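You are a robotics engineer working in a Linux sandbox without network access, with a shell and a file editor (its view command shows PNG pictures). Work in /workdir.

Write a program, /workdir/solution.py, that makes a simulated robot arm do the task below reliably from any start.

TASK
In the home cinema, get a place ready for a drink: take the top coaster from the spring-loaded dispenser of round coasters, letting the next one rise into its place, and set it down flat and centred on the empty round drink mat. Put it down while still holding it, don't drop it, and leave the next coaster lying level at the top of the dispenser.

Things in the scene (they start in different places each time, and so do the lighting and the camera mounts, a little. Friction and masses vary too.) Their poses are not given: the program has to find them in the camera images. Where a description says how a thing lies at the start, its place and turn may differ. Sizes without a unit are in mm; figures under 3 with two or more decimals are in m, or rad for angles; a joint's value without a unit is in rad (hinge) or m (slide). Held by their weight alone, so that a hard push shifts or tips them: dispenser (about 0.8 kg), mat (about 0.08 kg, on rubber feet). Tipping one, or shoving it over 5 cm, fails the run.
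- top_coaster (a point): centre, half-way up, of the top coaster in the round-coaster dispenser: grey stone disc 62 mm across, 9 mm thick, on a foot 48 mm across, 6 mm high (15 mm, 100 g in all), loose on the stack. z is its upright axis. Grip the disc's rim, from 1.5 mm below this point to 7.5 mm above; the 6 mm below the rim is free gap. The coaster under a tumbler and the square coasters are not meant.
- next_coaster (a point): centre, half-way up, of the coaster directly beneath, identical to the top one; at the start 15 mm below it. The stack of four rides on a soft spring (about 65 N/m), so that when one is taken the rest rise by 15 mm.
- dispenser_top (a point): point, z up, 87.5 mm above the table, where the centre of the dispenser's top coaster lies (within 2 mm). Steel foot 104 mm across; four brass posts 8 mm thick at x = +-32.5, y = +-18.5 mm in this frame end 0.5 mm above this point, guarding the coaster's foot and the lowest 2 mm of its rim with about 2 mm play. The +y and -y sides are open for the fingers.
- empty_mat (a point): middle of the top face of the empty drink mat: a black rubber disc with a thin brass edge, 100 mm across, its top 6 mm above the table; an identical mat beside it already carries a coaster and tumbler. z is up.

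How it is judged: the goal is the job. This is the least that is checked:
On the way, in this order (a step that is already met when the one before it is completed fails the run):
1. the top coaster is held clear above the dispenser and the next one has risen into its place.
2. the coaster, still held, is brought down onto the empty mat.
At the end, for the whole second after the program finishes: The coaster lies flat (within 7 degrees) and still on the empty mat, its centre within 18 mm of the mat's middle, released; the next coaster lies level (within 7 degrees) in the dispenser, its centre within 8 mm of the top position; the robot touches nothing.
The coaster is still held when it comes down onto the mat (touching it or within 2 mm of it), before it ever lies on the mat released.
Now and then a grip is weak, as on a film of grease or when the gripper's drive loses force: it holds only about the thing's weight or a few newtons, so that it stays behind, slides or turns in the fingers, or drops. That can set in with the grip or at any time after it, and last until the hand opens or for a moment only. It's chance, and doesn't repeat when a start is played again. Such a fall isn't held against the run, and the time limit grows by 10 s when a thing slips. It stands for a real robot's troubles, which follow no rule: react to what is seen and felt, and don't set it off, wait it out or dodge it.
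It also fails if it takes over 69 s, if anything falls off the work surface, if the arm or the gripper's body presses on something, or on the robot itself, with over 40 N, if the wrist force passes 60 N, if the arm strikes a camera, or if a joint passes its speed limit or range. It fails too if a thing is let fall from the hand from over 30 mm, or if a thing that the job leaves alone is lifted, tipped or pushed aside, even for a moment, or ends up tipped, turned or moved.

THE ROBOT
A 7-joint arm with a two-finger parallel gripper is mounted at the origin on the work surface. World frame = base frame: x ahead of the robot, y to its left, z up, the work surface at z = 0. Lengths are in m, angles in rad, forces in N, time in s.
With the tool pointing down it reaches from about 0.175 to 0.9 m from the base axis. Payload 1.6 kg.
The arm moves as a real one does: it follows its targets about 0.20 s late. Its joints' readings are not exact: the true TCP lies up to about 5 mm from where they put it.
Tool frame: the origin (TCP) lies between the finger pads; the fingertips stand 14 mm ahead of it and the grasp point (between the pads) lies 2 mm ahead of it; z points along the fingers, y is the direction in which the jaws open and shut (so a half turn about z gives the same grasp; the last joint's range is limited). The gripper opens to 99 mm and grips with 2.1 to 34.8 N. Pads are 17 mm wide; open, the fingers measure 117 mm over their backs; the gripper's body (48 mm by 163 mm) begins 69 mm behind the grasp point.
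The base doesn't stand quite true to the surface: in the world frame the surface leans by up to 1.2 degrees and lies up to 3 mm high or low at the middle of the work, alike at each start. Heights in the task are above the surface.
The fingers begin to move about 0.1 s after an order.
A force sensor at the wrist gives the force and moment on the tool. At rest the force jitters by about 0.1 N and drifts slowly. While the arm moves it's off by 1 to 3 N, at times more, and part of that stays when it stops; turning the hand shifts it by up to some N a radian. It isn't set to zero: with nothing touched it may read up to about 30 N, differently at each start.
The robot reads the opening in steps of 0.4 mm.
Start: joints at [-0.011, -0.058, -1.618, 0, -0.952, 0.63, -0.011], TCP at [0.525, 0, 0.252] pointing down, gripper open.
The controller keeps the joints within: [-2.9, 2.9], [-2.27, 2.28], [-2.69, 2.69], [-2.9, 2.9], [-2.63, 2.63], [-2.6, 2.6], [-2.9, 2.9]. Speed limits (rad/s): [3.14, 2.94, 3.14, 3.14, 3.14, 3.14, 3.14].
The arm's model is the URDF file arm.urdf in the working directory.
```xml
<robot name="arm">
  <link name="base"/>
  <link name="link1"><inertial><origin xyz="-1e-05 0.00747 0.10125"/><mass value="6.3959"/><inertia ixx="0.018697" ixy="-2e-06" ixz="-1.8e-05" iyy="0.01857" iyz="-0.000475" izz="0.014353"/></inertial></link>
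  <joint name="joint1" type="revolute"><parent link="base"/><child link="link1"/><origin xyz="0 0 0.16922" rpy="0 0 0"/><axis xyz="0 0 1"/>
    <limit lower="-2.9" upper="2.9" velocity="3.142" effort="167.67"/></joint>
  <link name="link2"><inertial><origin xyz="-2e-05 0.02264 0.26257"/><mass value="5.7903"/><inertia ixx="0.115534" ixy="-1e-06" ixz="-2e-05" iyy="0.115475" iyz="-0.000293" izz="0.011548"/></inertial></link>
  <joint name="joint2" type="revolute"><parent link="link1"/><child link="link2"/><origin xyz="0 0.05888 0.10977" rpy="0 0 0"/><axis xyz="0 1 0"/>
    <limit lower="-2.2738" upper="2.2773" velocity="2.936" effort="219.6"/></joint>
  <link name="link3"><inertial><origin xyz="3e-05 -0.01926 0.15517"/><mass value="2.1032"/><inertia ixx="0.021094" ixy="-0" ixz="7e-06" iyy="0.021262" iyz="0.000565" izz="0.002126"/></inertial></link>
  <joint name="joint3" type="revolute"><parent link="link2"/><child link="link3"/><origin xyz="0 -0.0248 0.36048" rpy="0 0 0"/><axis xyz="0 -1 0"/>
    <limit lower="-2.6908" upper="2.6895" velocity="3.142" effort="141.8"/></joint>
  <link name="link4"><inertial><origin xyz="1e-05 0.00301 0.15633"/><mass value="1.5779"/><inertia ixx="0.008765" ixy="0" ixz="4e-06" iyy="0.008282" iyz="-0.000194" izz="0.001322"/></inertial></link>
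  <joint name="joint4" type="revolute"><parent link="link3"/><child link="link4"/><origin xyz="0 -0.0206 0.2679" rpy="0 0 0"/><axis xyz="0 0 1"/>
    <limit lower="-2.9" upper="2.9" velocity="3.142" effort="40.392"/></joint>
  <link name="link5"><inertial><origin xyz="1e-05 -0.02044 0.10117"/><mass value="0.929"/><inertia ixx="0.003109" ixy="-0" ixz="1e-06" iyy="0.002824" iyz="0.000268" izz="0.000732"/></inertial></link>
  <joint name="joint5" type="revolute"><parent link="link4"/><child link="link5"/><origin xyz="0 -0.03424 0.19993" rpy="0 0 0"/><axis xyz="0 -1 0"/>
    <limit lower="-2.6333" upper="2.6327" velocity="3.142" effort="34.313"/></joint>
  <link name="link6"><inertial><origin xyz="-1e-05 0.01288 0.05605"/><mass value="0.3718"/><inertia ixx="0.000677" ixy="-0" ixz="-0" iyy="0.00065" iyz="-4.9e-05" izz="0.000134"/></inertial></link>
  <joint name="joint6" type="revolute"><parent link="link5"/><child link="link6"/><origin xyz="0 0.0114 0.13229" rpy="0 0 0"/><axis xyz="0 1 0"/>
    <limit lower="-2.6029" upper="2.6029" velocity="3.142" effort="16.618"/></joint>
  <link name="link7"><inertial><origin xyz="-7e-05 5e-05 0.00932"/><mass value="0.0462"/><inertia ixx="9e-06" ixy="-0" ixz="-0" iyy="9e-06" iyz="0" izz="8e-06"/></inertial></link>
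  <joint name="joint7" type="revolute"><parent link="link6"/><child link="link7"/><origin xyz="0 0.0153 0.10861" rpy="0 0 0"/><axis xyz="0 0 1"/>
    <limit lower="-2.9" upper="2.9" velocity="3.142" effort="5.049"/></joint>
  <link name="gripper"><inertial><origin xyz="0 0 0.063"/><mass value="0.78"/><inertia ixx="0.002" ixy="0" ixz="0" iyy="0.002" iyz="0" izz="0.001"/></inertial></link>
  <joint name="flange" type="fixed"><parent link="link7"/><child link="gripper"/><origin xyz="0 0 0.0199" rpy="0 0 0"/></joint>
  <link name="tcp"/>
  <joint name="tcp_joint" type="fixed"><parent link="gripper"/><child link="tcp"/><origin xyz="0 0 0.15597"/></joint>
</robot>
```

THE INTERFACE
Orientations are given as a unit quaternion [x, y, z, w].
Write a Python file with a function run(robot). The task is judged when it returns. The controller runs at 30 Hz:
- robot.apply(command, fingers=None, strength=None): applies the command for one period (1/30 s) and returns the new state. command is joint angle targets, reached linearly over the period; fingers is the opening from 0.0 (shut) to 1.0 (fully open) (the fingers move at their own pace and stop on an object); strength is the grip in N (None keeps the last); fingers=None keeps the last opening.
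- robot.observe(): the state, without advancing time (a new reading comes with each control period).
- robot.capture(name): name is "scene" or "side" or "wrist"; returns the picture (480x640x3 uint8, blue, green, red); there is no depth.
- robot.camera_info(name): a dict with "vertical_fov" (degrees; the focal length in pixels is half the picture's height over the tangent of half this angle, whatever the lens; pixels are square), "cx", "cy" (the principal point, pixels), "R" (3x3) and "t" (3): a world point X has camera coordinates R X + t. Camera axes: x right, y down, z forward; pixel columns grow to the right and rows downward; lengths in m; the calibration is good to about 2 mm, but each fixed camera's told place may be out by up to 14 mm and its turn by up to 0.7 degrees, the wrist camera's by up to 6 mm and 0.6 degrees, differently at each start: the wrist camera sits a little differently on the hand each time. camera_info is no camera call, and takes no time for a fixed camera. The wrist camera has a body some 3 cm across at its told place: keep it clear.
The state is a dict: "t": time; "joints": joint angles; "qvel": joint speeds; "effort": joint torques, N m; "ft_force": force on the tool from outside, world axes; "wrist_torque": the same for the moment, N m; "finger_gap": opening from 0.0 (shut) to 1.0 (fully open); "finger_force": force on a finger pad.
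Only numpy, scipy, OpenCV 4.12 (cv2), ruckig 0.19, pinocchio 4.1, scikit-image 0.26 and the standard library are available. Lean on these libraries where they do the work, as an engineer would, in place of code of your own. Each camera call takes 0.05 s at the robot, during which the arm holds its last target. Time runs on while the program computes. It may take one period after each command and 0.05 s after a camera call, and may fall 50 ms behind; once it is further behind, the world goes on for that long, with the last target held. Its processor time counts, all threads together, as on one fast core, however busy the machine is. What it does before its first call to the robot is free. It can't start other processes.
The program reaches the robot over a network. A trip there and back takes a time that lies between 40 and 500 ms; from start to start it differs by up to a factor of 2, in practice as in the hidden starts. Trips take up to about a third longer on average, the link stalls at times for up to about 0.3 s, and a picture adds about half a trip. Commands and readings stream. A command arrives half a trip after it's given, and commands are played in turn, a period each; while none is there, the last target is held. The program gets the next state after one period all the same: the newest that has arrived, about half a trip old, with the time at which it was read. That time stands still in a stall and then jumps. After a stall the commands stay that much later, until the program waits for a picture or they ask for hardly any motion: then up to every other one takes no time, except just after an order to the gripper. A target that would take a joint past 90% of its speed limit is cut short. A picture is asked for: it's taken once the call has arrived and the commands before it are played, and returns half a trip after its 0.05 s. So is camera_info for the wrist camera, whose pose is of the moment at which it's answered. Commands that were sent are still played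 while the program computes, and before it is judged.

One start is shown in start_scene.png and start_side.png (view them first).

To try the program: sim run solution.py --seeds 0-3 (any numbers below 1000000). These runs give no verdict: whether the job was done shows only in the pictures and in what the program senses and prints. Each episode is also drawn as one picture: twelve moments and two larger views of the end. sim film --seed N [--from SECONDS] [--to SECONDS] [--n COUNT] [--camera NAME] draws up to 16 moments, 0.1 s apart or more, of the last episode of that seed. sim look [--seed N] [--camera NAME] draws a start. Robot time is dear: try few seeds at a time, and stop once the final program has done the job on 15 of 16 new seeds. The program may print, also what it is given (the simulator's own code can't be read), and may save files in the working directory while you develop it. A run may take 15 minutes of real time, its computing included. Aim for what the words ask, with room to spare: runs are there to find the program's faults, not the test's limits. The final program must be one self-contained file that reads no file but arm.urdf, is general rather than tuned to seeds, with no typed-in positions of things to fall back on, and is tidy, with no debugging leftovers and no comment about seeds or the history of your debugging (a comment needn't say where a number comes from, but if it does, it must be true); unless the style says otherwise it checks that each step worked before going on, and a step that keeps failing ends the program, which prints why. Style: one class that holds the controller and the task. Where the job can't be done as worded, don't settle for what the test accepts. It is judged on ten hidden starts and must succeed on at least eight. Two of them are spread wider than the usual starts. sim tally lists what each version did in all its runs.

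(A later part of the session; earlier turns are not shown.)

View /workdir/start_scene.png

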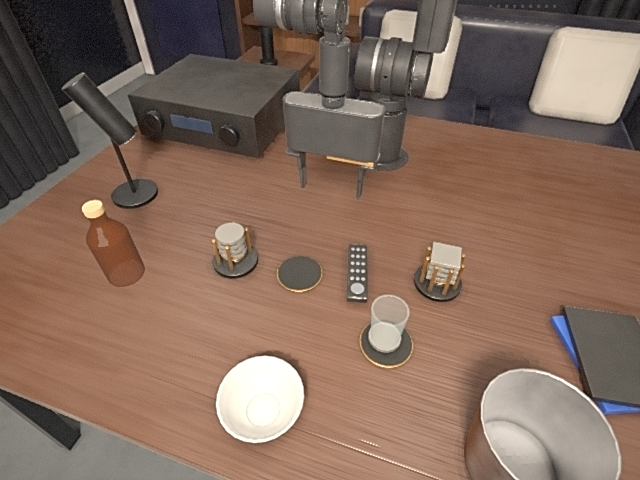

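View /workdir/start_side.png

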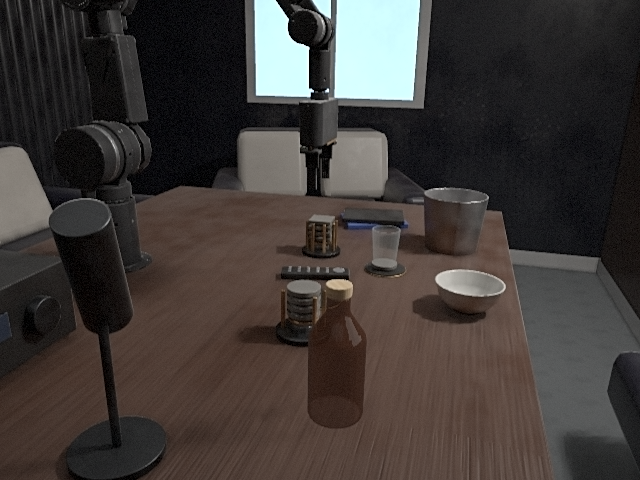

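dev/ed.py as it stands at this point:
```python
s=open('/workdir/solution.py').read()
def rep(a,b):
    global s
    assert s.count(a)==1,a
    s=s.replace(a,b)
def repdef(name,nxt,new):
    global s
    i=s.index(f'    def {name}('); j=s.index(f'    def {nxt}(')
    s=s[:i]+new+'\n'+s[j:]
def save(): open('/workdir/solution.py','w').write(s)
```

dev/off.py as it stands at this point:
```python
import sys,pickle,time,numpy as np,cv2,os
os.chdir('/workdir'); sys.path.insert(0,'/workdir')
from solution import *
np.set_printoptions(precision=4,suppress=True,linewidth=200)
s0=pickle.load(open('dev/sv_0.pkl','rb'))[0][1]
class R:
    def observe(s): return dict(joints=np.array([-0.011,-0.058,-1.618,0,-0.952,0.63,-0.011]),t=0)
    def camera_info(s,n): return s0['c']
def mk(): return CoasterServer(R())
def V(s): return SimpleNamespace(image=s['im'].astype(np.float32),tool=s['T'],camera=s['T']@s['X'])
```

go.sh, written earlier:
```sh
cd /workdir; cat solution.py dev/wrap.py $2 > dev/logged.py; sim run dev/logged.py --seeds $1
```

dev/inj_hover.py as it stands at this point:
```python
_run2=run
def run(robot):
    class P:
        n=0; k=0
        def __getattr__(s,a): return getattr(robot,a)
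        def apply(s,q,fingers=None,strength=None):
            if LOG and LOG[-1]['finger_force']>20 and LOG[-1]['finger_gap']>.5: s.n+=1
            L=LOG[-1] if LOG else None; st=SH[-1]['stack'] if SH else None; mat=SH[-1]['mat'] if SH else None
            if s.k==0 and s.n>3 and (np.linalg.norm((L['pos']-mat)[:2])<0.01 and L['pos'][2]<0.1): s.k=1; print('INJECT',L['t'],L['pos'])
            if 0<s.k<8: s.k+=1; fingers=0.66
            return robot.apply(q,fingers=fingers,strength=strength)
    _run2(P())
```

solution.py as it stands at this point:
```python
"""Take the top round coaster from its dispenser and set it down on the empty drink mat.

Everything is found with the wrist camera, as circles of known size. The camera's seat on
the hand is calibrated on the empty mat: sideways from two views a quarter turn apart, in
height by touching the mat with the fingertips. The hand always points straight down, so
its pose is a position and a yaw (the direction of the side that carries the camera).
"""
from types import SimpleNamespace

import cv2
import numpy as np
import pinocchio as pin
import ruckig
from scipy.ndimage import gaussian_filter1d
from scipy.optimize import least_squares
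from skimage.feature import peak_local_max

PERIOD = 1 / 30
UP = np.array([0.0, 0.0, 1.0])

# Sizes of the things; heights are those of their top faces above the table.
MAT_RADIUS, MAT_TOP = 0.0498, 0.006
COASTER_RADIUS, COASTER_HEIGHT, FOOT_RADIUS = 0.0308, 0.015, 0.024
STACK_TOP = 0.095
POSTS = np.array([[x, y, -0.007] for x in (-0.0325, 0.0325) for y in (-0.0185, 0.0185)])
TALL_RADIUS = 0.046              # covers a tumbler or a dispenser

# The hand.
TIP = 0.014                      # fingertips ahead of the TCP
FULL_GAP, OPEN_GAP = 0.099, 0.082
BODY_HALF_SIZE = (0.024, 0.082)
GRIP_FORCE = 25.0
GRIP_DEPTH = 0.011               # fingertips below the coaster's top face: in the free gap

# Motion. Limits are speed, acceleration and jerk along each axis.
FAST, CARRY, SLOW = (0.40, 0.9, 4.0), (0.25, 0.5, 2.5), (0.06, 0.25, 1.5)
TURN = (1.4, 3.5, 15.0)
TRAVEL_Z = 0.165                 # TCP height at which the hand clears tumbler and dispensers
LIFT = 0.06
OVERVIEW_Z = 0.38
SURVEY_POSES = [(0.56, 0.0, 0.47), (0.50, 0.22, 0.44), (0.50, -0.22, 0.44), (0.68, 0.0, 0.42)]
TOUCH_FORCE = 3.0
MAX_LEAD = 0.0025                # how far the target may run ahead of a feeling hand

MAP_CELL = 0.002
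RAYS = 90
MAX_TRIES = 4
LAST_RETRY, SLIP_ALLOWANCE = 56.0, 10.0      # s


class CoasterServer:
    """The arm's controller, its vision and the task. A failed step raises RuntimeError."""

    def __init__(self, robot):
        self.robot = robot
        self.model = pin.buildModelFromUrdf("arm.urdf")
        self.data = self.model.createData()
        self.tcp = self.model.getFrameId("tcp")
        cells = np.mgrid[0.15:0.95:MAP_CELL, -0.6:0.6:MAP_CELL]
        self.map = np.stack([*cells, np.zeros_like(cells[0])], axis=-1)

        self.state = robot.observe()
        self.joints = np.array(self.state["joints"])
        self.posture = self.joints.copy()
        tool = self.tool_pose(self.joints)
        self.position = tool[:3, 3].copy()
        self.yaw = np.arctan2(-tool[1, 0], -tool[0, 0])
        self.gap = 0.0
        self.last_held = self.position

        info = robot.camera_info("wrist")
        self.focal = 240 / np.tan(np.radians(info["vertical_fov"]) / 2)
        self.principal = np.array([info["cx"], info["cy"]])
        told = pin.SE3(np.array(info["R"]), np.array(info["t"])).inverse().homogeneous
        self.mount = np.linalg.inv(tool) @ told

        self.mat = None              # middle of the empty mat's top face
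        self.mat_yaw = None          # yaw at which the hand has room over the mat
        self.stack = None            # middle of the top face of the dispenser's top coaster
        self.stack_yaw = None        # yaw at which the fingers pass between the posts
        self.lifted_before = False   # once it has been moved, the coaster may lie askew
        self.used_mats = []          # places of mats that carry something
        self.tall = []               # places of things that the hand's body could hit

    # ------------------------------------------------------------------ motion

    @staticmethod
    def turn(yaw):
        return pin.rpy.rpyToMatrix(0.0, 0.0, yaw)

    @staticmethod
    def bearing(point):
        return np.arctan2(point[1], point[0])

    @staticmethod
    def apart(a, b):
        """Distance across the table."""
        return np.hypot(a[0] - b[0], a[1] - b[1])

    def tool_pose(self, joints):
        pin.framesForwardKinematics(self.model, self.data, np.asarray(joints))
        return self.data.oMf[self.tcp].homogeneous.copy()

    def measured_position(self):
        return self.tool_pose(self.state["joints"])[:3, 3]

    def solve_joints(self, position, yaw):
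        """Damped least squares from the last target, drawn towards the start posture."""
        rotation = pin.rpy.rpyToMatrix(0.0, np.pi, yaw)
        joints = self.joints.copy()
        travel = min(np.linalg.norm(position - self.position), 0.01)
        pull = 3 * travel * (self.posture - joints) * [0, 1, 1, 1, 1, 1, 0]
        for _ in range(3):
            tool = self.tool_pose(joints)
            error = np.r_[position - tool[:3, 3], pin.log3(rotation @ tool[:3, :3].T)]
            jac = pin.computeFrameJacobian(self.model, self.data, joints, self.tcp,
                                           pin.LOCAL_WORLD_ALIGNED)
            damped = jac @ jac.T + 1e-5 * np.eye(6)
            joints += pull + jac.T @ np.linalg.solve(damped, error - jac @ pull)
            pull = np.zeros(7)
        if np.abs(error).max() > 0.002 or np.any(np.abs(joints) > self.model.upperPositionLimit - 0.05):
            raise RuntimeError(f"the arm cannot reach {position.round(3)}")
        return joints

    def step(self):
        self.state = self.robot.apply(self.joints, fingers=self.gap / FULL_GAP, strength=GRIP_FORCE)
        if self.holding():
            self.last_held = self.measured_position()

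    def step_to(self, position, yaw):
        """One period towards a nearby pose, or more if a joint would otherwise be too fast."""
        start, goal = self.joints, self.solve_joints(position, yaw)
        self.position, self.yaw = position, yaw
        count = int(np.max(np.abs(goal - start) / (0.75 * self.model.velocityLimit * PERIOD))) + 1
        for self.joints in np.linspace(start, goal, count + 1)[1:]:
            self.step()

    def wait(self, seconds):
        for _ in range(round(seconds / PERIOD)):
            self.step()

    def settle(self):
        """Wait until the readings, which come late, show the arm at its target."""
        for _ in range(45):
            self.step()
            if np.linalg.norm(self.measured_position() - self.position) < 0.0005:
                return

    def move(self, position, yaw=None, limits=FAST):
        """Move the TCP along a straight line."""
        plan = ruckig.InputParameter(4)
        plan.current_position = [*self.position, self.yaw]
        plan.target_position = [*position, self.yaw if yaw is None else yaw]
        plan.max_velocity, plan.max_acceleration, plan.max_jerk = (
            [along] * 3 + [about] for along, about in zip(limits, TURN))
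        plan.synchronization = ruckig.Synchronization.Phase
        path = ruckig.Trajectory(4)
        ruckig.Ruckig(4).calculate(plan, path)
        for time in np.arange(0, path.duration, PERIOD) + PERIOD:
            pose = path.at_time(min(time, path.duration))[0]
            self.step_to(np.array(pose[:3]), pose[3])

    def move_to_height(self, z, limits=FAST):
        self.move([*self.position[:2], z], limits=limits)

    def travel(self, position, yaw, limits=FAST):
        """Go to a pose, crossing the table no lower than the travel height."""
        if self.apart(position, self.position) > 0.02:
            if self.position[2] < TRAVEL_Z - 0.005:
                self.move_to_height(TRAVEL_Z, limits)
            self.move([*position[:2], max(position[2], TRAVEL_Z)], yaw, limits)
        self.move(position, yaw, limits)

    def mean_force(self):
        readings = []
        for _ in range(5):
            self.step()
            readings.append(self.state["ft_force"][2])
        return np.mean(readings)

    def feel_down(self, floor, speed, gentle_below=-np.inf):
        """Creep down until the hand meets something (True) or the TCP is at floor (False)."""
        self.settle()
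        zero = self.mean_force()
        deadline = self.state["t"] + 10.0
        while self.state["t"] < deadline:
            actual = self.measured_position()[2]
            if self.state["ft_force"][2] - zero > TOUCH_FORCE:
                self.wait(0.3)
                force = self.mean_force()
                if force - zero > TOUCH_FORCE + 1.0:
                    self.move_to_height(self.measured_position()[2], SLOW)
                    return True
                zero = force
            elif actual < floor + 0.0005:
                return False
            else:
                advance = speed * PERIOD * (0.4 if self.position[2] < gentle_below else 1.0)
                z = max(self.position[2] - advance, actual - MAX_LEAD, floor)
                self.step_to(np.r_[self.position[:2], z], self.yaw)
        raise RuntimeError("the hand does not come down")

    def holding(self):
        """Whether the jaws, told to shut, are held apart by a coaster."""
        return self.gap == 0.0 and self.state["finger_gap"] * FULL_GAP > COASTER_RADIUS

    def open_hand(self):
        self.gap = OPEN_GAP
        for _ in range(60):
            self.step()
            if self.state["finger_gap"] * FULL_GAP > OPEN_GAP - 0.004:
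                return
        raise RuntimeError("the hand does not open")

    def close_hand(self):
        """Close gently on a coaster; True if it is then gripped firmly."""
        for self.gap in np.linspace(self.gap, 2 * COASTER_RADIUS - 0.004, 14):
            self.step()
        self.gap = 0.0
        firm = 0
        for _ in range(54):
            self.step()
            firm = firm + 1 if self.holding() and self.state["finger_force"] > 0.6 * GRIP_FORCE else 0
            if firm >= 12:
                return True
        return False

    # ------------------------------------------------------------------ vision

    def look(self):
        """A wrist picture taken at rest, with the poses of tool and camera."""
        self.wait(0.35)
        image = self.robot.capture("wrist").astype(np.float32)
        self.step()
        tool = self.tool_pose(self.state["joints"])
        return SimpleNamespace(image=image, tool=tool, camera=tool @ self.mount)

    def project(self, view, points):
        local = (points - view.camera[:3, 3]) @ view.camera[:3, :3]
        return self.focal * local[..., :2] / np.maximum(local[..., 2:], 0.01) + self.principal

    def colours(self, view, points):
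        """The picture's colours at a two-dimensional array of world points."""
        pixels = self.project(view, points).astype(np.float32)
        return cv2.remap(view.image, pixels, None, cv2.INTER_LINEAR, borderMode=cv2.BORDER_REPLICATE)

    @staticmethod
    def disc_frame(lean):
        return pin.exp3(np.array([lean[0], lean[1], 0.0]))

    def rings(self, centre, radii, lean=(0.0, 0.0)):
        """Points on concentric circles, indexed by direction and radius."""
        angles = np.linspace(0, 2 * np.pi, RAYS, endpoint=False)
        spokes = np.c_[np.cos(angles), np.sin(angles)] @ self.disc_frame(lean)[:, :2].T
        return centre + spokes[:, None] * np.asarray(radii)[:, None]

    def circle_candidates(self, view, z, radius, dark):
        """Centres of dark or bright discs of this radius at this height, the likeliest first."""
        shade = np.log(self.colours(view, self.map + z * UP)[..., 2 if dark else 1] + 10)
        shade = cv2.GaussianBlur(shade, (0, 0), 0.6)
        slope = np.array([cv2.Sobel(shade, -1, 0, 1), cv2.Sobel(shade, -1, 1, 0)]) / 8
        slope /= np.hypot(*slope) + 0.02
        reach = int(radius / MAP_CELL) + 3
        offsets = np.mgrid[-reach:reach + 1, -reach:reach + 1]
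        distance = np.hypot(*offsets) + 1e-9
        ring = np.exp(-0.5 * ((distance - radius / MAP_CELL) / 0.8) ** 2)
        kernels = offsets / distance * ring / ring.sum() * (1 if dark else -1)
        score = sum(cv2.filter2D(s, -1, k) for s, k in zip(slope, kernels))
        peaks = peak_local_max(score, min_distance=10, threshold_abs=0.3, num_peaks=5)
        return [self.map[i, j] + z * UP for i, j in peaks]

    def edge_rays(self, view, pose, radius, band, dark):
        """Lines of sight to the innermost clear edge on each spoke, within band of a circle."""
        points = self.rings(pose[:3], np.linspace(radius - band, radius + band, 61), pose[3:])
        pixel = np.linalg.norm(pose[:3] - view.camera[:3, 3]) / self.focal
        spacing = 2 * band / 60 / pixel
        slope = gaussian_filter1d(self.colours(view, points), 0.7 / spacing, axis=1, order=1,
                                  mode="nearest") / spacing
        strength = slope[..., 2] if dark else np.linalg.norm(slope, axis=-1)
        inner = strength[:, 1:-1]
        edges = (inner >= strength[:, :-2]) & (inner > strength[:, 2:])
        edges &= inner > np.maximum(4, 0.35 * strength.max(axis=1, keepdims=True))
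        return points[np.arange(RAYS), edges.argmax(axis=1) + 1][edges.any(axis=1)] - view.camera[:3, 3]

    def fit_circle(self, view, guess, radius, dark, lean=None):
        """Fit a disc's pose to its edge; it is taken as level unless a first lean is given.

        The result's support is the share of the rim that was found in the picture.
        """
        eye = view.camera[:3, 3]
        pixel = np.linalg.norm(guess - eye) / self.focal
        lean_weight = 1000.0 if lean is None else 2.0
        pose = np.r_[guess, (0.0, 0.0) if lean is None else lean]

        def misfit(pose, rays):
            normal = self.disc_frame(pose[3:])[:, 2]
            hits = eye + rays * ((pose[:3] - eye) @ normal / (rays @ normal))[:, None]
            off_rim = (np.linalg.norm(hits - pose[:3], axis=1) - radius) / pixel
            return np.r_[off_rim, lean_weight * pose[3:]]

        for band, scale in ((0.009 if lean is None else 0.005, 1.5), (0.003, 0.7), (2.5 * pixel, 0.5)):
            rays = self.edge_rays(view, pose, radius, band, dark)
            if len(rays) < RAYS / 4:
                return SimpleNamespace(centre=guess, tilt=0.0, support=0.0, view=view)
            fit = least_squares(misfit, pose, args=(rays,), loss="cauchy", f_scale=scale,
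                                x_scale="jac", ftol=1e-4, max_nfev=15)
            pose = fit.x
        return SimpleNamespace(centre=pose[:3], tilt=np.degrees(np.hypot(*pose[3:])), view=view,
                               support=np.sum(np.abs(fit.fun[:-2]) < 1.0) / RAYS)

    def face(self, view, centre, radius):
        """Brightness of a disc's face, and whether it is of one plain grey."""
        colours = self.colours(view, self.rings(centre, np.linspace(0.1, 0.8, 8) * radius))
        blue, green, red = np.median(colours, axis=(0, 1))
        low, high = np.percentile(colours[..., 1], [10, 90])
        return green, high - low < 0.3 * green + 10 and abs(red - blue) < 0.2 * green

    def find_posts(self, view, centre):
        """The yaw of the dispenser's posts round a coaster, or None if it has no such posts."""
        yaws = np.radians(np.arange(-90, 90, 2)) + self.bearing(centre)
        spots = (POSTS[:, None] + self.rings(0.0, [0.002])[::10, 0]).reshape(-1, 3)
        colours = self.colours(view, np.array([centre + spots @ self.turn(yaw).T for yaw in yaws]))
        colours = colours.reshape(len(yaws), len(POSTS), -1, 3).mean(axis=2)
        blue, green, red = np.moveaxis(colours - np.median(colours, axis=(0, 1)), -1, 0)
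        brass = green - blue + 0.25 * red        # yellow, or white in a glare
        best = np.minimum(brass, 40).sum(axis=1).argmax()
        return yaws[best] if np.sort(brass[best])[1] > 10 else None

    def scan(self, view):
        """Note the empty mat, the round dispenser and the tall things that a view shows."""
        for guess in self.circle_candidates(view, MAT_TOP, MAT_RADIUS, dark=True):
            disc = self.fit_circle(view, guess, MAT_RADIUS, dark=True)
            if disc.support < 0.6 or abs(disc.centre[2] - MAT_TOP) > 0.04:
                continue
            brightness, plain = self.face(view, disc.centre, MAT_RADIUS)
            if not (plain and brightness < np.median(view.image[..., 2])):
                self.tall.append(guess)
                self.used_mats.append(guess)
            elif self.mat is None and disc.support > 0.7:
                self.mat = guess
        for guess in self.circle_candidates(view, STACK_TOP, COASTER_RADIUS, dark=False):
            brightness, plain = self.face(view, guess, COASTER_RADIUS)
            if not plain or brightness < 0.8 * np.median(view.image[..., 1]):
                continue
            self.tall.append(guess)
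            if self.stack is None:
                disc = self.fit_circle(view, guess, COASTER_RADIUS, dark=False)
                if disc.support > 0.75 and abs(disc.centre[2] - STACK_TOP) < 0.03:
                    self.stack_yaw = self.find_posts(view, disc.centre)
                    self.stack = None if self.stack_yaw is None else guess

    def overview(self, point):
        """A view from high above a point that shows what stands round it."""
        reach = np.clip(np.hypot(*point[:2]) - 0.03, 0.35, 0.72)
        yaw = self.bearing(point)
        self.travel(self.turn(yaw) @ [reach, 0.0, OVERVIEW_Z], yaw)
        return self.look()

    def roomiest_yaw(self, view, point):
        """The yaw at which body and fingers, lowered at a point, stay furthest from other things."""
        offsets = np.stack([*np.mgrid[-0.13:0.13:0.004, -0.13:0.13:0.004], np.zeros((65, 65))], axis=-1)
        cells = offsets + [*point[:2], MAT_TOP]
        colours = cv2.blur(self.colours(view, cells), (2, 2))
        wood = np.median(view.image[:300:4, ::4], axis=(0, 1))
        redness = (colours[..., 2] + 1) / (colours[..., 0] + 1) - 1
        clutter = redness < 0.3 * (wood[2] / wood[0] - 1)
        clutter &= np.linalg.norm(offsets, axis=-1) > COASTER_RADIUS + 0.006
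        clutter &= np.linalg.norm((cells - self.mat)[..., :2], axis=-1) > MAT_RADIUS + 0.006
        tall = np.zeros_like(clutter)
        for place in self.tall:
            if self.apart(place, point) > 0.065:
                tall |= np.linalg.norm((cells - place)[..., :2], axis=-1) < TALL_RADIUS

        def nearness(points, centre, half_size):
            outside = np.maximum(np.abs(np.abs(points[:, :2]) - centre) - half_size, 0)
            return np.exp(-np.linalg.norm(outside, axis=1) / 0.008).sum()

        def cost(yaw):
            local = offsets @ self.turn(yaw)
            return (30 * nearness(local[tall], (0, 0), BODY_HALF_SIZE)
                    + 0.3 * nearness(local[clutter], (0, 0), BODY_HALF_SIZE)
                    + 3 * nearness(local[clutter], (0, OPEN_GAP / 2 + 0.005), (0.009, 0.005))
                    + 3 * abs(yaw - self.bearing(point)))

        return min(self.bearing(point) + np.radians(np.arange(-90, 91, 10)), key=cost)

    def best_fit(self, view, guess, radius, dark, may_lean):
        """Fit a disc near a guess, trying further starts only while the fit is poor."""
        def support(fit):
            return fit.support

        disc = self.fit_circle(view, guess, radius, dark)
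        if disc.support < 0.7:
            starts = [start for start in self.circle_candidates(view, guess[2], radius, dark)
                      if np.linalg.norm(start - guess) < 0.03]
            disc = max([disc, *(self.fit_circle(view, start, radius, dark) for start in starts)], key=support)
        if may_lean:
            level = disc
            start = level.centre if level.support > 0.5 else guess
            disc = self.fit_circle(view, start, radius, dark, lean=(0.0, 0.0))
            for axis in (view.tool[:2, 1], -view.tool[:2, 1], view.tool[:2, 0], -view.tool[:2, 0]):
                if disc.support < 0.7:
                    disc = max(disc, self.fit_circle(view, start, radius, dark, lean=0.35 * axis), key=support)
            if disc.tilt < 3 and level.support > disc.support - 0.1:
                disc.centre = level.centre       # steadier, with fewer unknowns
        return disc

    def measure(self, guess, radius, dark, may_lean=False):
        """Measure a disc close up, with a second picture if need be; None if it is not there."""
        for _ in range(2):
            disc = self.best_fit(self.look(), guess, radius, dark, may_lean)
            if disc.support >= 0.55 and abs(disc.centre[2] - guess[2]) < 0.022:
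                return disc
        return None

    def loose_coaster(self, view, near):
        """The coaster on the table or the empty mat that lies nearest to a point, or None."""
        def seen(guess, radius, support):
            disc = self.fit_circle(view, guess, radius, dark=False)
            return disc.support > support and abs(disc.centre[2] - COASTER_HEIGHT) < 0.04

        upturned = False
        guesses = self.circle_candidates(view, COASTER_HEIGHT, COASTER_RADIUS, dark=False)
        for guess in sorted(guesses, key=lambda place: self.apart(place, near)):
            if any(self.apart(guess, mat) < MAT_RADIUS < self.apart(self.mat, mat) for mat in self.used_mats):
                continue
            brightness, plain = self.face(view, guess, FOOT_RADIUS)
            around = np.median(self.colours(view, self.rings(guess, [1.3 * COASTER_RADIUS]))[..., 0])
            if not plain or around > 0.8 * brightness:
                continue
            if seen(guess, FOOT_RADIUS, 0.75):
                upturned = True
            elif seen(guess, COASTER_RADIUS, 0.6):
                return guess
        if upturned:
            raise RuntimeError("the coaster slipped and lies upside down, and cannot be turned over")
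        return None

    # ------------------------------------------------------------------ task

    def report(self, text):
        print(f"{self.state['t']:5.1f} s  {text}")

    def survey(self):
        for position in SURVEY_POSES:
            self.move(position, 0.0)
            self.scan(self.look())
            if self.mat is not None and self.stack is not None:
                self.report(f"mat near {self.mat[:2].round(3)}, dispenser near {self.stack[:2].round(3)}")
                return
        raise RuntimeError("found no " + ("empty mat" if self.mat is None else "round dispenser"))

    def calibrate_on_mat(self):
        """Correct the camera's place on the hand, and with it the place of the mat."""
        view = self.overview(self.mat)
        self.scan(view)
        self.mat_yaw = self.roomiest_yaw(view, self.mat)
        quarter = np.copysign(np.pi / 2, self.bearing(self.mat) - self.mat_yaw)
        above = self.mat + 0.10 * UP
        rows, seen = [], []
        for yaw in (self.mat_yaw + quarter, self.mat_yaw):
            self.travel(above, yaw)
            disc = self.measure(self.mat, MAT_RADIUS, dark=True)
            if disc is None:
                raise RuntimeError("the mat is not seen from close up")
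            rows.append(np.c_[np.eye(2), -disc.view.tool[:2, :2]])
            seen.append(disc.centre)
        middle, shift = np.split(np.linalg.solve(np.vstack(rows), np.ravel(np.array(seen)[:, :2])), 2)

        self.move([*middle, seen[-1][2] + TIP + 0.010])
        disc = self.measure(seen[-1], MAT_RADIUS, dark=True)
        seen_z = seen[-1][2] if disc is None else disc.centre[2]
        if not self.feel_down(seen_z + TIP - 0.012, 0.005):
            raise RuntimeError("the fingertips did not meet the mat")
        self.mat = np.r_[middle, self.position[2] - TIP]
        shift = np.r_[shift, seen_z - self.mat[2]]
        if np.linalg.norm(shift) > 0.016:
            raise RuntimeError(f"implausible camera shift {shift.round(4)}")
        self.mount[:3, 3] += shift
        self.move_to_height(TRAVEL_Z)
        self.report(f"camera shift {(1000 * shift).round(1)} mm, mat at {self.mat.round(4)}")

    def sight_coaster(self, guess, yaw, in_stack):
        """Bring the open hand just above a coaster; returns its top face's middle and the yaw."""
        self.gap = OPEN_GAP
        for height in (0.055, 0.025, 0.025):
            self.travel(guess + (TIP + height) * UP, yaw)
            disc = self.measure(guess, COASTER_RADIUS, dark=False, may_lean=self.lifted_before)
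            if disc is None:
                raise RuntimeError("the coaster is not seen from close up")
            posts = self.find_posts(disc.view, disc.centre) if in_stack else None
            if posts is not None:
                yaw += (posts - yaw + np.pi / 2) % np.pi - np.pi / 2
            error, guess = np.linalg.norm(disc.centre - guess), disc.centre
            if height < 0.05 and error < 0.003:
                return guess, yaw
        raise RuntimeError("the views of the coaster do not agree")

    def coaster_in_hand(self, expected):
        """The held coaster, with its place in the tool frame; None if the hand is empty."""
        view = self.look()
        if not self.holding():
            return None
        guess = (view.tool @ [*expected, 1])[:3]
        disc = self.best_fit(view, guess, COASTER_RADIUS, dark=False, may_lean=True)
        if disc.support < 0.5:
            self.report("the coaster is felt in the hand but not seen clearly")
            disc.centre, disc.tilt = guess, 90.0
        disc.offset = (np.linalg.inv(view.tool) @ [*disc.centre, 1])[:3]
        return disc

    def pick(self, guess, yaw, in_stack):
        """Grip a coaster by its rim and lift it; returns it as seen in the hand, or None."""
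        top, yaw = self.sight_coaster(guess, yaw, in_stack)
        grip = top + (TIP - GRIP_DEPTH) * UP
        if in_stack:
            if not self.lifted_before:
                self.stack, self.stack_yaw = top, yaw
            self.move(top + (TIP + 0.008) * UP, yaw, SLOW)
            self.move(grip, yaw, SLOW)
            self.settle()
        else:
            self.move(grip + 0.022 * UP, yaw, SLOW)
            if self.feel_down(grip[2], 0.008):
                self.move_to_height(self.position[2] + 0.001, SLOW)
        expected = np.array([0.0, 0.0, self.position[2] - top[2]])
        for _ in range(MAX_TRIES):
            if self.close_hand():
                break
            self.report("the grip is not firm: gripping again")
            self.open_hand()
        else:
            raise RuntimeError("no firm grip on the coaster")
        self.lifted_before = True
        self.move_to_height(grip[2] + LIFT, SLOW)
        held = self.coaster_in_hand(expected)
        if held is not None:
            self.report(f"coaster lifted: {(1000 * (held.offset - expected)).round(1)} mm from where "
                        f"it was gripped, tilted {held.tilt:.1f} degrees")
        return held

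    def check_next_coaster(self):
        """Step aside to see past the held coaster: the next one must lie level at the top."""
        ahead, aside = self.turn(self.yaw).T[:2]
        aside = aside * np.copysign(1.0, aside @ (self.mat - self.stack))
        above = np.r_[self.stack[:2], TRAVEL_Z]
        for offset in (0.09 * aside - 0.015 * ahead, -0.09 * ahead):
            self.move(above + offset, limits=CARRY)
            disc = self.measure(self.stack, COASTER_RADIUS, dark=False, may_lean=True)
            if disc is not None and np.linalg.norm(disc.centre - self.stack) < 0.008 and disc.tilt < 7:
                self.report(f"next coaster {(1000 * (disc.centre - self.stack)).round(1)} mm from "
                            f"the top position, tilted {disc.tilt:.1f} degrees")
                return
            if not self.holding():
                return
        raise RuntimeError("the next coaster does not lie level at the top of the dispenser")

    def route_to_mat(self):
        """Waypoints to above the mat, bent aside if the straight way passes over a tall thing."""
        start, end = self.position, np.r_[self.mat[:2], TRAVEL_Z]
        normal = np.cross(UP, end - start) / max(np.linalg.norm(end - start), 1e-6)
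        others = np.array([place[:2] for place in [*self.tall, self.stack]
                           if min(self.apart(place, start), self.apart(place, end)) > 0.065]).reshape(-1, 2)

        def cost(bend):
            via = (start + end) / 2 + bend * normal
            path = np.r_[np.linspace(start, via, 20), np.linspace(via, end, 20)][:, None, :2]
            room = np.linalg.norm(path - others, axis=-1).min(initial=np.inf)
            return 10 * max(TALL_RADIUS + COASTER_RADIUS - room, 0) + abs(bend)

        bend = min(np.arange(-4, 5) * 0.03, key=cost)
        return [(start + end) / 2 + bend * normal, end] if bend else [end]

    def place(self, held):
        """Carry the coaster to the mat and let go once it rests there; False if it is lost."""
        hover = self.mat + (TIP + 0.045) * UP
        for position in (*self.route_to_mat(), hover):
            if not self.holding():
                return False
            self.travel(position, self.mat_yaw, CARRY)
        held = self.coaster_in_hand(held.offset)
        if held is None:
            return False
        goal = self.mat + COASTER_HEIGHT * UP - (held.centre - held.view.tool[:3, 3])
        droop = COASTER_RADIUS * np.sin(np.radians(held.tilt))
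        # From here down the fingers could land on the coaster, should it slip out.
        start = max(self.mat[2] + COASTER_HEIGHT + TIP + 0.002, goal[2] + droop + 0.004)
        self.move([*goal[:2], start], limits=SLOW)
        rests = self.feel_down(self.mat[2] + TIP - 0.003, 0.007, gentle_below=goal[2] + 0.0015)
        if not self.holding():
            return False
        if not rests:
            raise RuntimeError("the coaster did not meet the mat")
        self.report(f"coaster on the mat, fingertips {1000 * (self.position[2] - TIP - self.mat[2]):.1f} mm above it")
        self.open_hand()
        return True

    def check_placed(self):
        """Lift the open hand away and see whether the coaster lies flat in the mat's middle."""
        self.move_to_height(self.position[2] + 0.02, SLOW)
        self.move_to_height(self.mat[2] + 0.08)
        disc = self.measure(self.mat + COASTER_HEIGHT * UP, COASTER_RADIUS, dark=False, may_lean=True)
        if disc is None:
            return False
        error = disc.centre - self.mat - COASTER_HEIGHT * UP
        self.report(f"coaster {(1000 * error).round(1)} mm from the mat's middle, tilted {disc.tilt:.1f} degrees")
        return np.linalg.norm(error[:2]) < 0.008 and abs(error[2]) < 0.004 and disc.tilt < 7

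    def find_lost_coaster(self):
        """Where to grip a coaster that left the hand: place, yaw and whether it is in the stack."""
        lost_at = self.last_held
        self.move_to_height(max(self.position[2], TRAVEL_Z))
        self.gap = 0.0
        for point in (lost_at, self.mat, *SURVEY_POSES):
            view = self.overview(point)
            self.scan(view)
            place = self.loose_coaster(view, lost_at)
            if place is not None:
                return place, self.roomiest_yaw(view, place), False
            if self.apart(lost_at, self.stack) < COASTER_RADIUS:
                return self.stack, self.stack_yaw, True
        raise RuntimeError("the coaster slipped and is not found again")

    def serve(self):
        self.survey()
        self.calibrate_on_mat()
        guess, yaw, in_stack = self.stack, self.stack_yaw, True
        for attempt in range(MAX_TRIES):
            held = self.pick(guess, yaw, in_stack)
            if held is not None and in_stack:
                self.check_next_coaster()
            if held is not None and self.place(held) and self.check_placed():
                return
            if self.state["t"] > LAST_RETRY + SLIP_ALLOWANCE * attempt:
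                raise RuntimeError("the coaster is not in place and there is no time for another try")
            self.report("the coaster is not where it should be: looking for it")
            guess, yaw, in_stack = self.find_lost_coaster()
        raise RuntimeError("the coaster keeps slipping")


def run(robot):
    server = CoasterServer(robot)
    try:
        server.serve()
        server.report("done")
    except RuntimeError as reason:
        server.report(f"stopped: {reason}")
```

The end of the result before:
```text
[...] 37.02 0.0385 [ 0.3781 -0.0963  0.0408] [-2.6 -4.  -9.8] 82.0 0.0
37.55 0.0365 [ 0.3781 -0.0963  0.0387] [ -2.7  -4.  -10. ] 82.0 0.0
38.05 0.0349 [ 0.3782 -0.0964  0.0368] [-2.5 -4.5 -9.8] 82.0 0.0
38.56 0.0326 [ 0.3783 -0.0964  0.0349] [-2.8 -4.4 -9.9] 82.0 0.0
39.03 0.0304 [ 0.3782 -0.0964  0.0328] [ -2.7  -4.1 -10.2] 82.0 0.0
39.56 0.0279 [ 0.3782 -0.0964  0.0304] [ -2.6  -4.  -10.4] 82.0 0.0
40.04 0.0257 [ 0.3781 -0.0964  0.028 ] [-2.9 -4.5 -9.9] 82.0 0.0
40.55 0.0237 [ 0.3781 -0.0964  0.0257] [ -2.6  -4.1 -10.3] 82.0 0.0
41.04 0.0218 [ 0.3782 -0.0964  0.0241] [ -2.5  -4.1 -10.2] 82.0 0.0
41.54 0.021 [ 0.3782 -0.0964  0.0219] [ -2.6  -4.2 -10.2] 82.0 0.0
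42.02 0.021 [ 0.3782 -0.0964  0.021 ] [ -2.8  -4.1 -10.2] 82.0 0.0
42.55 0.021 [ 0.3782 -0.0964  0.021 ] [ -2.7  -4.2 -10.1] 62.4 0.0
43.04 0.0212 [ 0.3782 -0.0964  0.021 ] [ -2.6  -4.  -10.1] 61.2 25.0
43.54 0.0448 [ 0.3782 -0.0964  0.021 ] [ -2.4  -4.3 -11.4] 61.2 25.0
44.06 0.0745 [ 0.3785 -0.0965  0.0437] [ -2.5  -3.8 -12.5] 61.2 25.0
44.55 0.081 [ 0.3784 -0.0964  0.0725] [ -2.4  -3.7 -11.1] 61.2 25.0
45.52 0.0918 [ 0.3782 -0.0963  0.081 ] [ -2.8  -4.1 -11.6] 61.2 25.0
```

```bash
cd /workdir/dev; python3 - <<'E'
from ed import *
rep('''        for self.joints in np.linspace(start, goal, count + 1)[1:]:
''','''        for joints in np.linspace(start, goal, count + 1)[1:]:
            self.joints = joints
''')
rep('''        for self.gap in np.linspace(self.gap, 2 * COASTER_RADIUS - 0.004, 14):
''','''        for gap in np.linspace(self.gap, 2 * COASTER_RADIUS - 0.004, 14):
            self.gap = gap
''')
rep('''# Sizes of the things; heights are those of their top faces above the table.''','''# Sizes of the things. Radii are those of the edges seen in the pictures; heights are those
# of the top faces above the table.''')
rep('MAX_LEAD = 0.0025                # how far the target may run ahead of a feeling hand','MAX_LEAD = 0.5                   # s of travel by which the target may lead a feeling hand')
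rep('actual - MAX_LEAD, floor','actual - MAX_LEAD * speed, floor')
rep('self.state["t"] + 10.0','self.state["t"] + 15.0')
rep('actual < floor + 0.0005','actual < floor + 0.001')
rep('''            self.move(grip + 0.022 * UP, yaw, SLOW)
            if self.feel_down(grip[2], 0.008):''','''            self.move(grip + 0.020 * UP, yaw, SLOW)
            if self.feel_down(grip[2], 0.007):''')
rep('''        if disc.support < 0.5:
            self.report("the coaster is felt in the hand but not seen clearly")
            disc.centre, disc.tilt = guess, 90.0
''','''        if disc.support < 0.5 or np.linalg.norm(disc.centre - guess) > 0.015:
            self.report("the coaster is felt in the hand but not seen clearly")
            disc.centre, disc.tilt = guess, 90.0     # allow for it hanging on edge
''')
rep('''MAP_CELL = 0.002
RAYS = 90
MAX_TRIES = 4
LAST_RETRY, SLIP_ALLOWANCE = 56.0, 10.0      # s
''','''# Vision.
MAP_CELL = 0.002                 # grid on which circles are searched for
RAYS = 90                        # spokes along which a circle's edge is measured

# Retries. A new try must start by LAST_RETRY; each earlier slip adds to the time limit.
MAX_TRIES = 4
LAST_RETRY, SLIP_ALLOWANCE = 56.0, 10.0
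''')
rep('''        travel = min(np.linalg.norm(position - self.position), 0.01)
        pull = 3 * travel *''','''        stride = min(np.linalg.norm(position - self.position), 0.01)
        pull = 3 * stride *''')
rep('''        if np.abs(error).max() > 0.002 or np.any(np.abs(joints) > self.model.upperPositionLimit - 0.05):
''','''        near_limit = np.any(np.abs(joints) > self.model.upperPositionLimit - 0.05)
        if near_limit or np.abs(error).max() > 0.002:
''')
rep('''        self.report(f"coaster on the mat, fingertips {1000 * (self.position[2] - TIP - self.mat[2]):.1f} mm above it")
''','''        clearance = self.position[2] - TIP - self.mat[2]
        self.report(f"coaster on the mat, fingertips {1000 * clearance:.1f} mm above it")
''')
save()
E
cat > t8.py <<'E'
from off import *
rng=np.random.default_rng(0)
class R2(R):
    def apply(s,q,**k): s.Q.append(q); return dict(joints=q,t=0,finger_gap=0.)
bad=0;mx=np.zeros(7);lo=np.zeros(7)
for it in range(150):
    r=R2(); r.Q=[]; b=CoasterServer(r)
    M=np.r_[rng.uniform(.42,.82),rng.uniform(-.3,.3),.008]; K=np.r_[rng.uniform(.27,.62),rng.choice([-1,1])*rng.uniform(.1,.45),.095]
    try:
        for p in SURVEY_POSES[:rng.integers(1,5)]: b.move(p,0.)
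        b.look=lambda:None; b.overview(M); y=b.bearing(M)+rng.uniform(-1.57,1.57)
        b.travel(M+.1*UP,y+np.copysign(1.57,b.bearing(M)-y)); b.travel(M+.1*UP,y); b.move(M+.014*UP)
        for k in range(10): b.move(b.position+rng.normal(size=3)*10.**rng.integers(-17,-3)*rng.integers(0,2,3),b.yaw+rng.normal()*10.**rng.integers(-17,-2),SLOW)
        yk=b.bearing(K)+rng.uniform(-1.6,1.6); b.travel(K+.06*UP,yk); b.move(K); b.move_to_height(.165); b.move(b.position-b.turn(yk)@[.09,0,0]); b.overview(K); b.travel(K*[1,1,.2],yk); b.travel(M+.02*UP,y,CARRY)
    except Exception as e: bad+=1; print(type(e),str(e)[:200],M,K)
    Q=np.array(r.Q); mx=np.maximum(mx,abs(np.diff(Q,axis=0)).max(0)*30); lo=np.maximum(lo,abs(Q).max(0))
print(bad,mx,lo)
E
python3 t8.py
cat > inj_view.py <<'E'
_m=CoasterServer.measure; ST=dict(n=0)
def measure(self,guess,*a,**k):
    d=_m(self,guess,*a,**k)
    if self.holding() and guess is self.stack and ST['n']==0: ST['n']=1; print('FORCED MISS'); return None
    return d
CoasterServer.measure=measure
E
cat > inj_creep.py < <(sed "s/L\['pos'\]\[2\]<0.1)/L['pos'][2]<0.039)/" inj_hover.py); cat inj_view.py inj_creep.py > inj_c.py; bash go.sh 24 dev/inj_c.py
```

```text
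0 [1.1956 1.0883 1.3523 0.     0.4762 0.6485 2.3279] [1.1362 0.9772 2.3825 0.     1.3503 1.0605 1.8056]
seed 24: ran (67.59 s, 0.4 s of it while the program computed)
  peaks (forces smoothed over 0.04 s; joint_speed as a share of its limit): {'wrist_N': 22.59, 'joint_speed': 0.45}
  printed:
      2.4 s  mat near [ 0.576 -0.028], dispenser near [ 0.496 -0.164]
     15.7 s  camera shift [ 3.8 -4.7 -4.3] mm, mat at [ 0.5713 -0.0334  0.009 ]
     25.0 s  coaster lifted: [ 0.1  0.3 -0.1] mm from where it was gripped, tilted 1.4 degrees
    FORCED MISS
     29.0 s  next coaster [ 0.6 -0.8  0.5] mm from the top position, tilted 0.3 degrees
    INJECT 35.1667 [ 0.57101487 -0.0335343   0.03888183]
     36.8 s  the coaster is not where it should be: looking for it
     53.8 s  coaster lifted: [ 0.5 -0.1  0.4] mm from where it was gripped, tilted 1.0 degrees
     63.0 s  coaster on the mat, fingertips 4.5 mm above it
     65.9 s  coaster [0.1 0.4 1.3] mm from the mat's middle, tilted 0.9 degrees
     65.9 s  done
    log 20
seed 24 drawn, picture: /workdir/pics/film_28_24.png
1 run
```

```bash
cd /workdir; sim run solution.py --seeds 100-107 | grep -v drawn
```

```text
seed 100: ran (41.41 s, 0.2 s of it while the program computed)
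  peaks (forces smoothed over 0.04 s; joint_speed as a share of its limit): {'wrist_N': 14.4, 'joint_speed': 0.45}
  printed:
      2.2 s  mat near [ 0.628 -0.156], dispenser near [0.422 0.264]
     16.0 s  camera shift [-4.5 -0.3 -1.9] mm, mat at [ 0.6346 -0.1538  0.0081]
     25.3 s  coaster lifted: [-0.   0.4 -0.9] mm from where it was gripped, tilted 1.2 degrees
     27.0 s  next coaster [ 1.5 -0.8  1.5] mm from the top position, tilted 0.9 degrees
     37.2 s  coaster on the mat, fingertips 2.8 mm above it
     39.9 s  coaster [ 0.7 -0.4  0.7] mm from the mat's middle, tilted 0.5 degrees
     39.9 s  done
seed 101: ran (41.72 s, 0.15 s of it while the program computed)
  peaks (forces smoothed over 0.04 s; joint_speed as a share of its limit): {'wrist_N': 16.02, 'joint_speed': 0.45}
  printed:
      2.1 s  mat near [0.518 0.24 ], dispenser near [ 0.432 -0.176]
     16.6 s  camera shift [-3.7  0.6  0.5] mm, mat at [0.5231 0.2373 0.0113]
     25.8 s  coaster lifted: [0.3 0.3 0. ] mm from where it was gripped, tilted 0.7 degrees
     27.6 s  next coaster [-0.6 -1.2 -1.2] mm from the top position, tilted 0.3 degrees
     37.5 s  coaster on the mat, fingertips 2.9 mm above it
     40.2 s  coaster [0.7 0.  0. ] mm from the mat's middle, tilted 1.0 degrees
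     40.2 s  done
seed 102: ran (40.06 s, 0.22 s of it while the program computed)
  peaks (forces smoothed over 0.04 s; joint_speed as a share of its limit): {'wrist_N': 16.81, 'joint_speed': 0.45}
  printed:
      2.3 s  mat near [0.55  0.186], dispenser near [0.42  0.312]
     15.6 s  camera shift [ 1.3 -0.5 -7.7] mm, mat at [0.5474 0.1861 0.0108]
     24.9 s  coaster lifted: [-0.   0.2  0.1] mm from where it was gripped, tilted 2.3 degrees
     26.9 s  next coaster [0.6 0.1 1.3] mm from the top position, tilted 0.4 degrees
     35.4 s  coaster on the mat, fingertips 4.4 mm above it
     38.4 s  coaster [ 0.3 -0.2  1.3] mm from the mat's middle, tilted 0.8 degrees
     38.4 s  done
seed 103: ran (42.15 s, 0.15 s of it while the program computed)
  peaks (forces smoothed over 0.04 s; joint_speed as a share of its limit): {'wrist_N': 13.48, 'joint_speed': 0.45}
  printed:
      2.3 s  mat near [ 0.676 -0.142], dispenser near [ 0.512 -0.166]
     16.8 s  camera shift [-3.5  3.  -1.9] mm, mat at [ 0.6823 -0.1366  0.0082]
     26.2 s  coaster lifted: [0.1 0.7 0.3] mm from where it was gripped, tilted 0.6 degrees
     28.2 s  next coaster [ 0.9  0.8 -0.9] mm from the top position, tilted 1.0 degrees
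     37.6 s  coaster on the mat, fingertips 2.4 mm above it
     40.5 s  coaster [ 0.7 -0.4  0.3] mm from the mat's middle, tilted 0.5 degrees
     40.5 s  done
seed 104: ran (40.09 s, 0.09 s of it while the program computed)
  peaks (forces smoothed over 0.04 s; joint_speed as a share of its limit): {'wrist_N': 13.2, 'joint_speed': 0.45}
  printed:
      2.1 s  mat near [ 0.624 -0.156], dispenser near [0.592 0.344]
     15.8 s  camera shift [-3.7 -1.1 -0.9] mm, mat at [ 0.6277 -0.1546  0.0081]
     25.2 s  coaster lifted: [-0.2  0.2 -1. ] mm from where it was gripped, tilted 1.0 degrees
     27.0 s  next coaster [ 1.1 -0.1 -0.3] mm from the top position, tilted 0.7 degrees
     36.0 s  coaster on the mat, fingertips 3.9 mm above it
     38.6 s  coaster [ 0.2 -0.4  0.8] mm from the mat's middle, tilted 0.3 degrees
     38.6 s  done
seed 105: ran (39.86 s, 0.38 s of it while the program computed)
  peaks (forces smoothed over 0.04 s; joint_speed as a share of its limit): {'wrist_N': 15.15, 'joint_speed': 0.56}
  printed:
      2.2 s  mat near [0.658 0.038], dispenser near [0.39  0.152]
     15.8 s  camera shift [-0.   5.2 -1.9] mm, mat at [0.6567 0.0429 0.0096]
     25.2 s  coaster lifted: [-0.1 -0.  -0.5] mm from where it was gripped, tilted 0.6 degrees
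     27.1 s  next coaster [ 0.2  0.4 -0.4] mm from the top position, tilted 1.1 degrees
     35.5 s  coaster on the mat, fingertips 4.9 mm above it
     38.3 s  coaster [-0.   0.1  1.3] mm from the mat's middle, tilted 1.0 degrees
     38.3 s  done
seed 106: ran (39.91 s, 0.18 s of it while the program computed)
  peaks (forces smoothed over 0.04 s; joint_speed as a share of its limit): {'wrist_N': 16.3, 'joint_speed': 0.45}
  printed:
      2.2 s  mat near [0.608 0.024], dispenser near [ 0.598 -0.246]
     16.0 s  camera shift [-0.4  0.4 -0.3] mm, mat at [0.6073 0.0217 0.0094]
     25.3 s  coaster lifted: [ 0.1  0.1 -0.4] mm from where it was gripped, tilted 0.6 degrees
     27.2 s  next coaster [-0.9 -0.7 -1.2] mm from the top position, tilted 1.7 degrees
     35.6 s  coaster on the mat, fingertips 3.8 mm above it
     38.4 s  coaster [-0.4  0.2  1. ] mm from the mat's middle, tilted 0.8 degrees
     38.4 s  done
seed 107: ran (41.07 s, 0.14 s of it while the program computed)
  peaks (forces smoothed over 0.04 s; joint_speed as a share of its limit): {'wrist_N': 12.57, 'joint_speed': 0.45}
  printed:
      2.1 s  mat near [ 0.678 -0.222], dispenser near [0.45  0.314]
     15.6 s  camera shift [-0.2  1.  -3.8] mm, mat at [ 0.6743 -0.2229  0.0076]
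     25.1 s  coaster lifted: [ 0.1 -0.3 -0.5] mm from where it was gripped, tilted 1.1 degrees
     26.9 s  next coaster [0.8 0.4 0.2] mm from the top position, tilted 1.5 degrees
     36.6 s  coaster on the mat, fingertips 2.6 mm above it
     39.5 s  coaster [ 1.  -0.1 -0.1] mm from the mat's middle, tilted 1.3 degrees
     39.5 s  done
8 run
```

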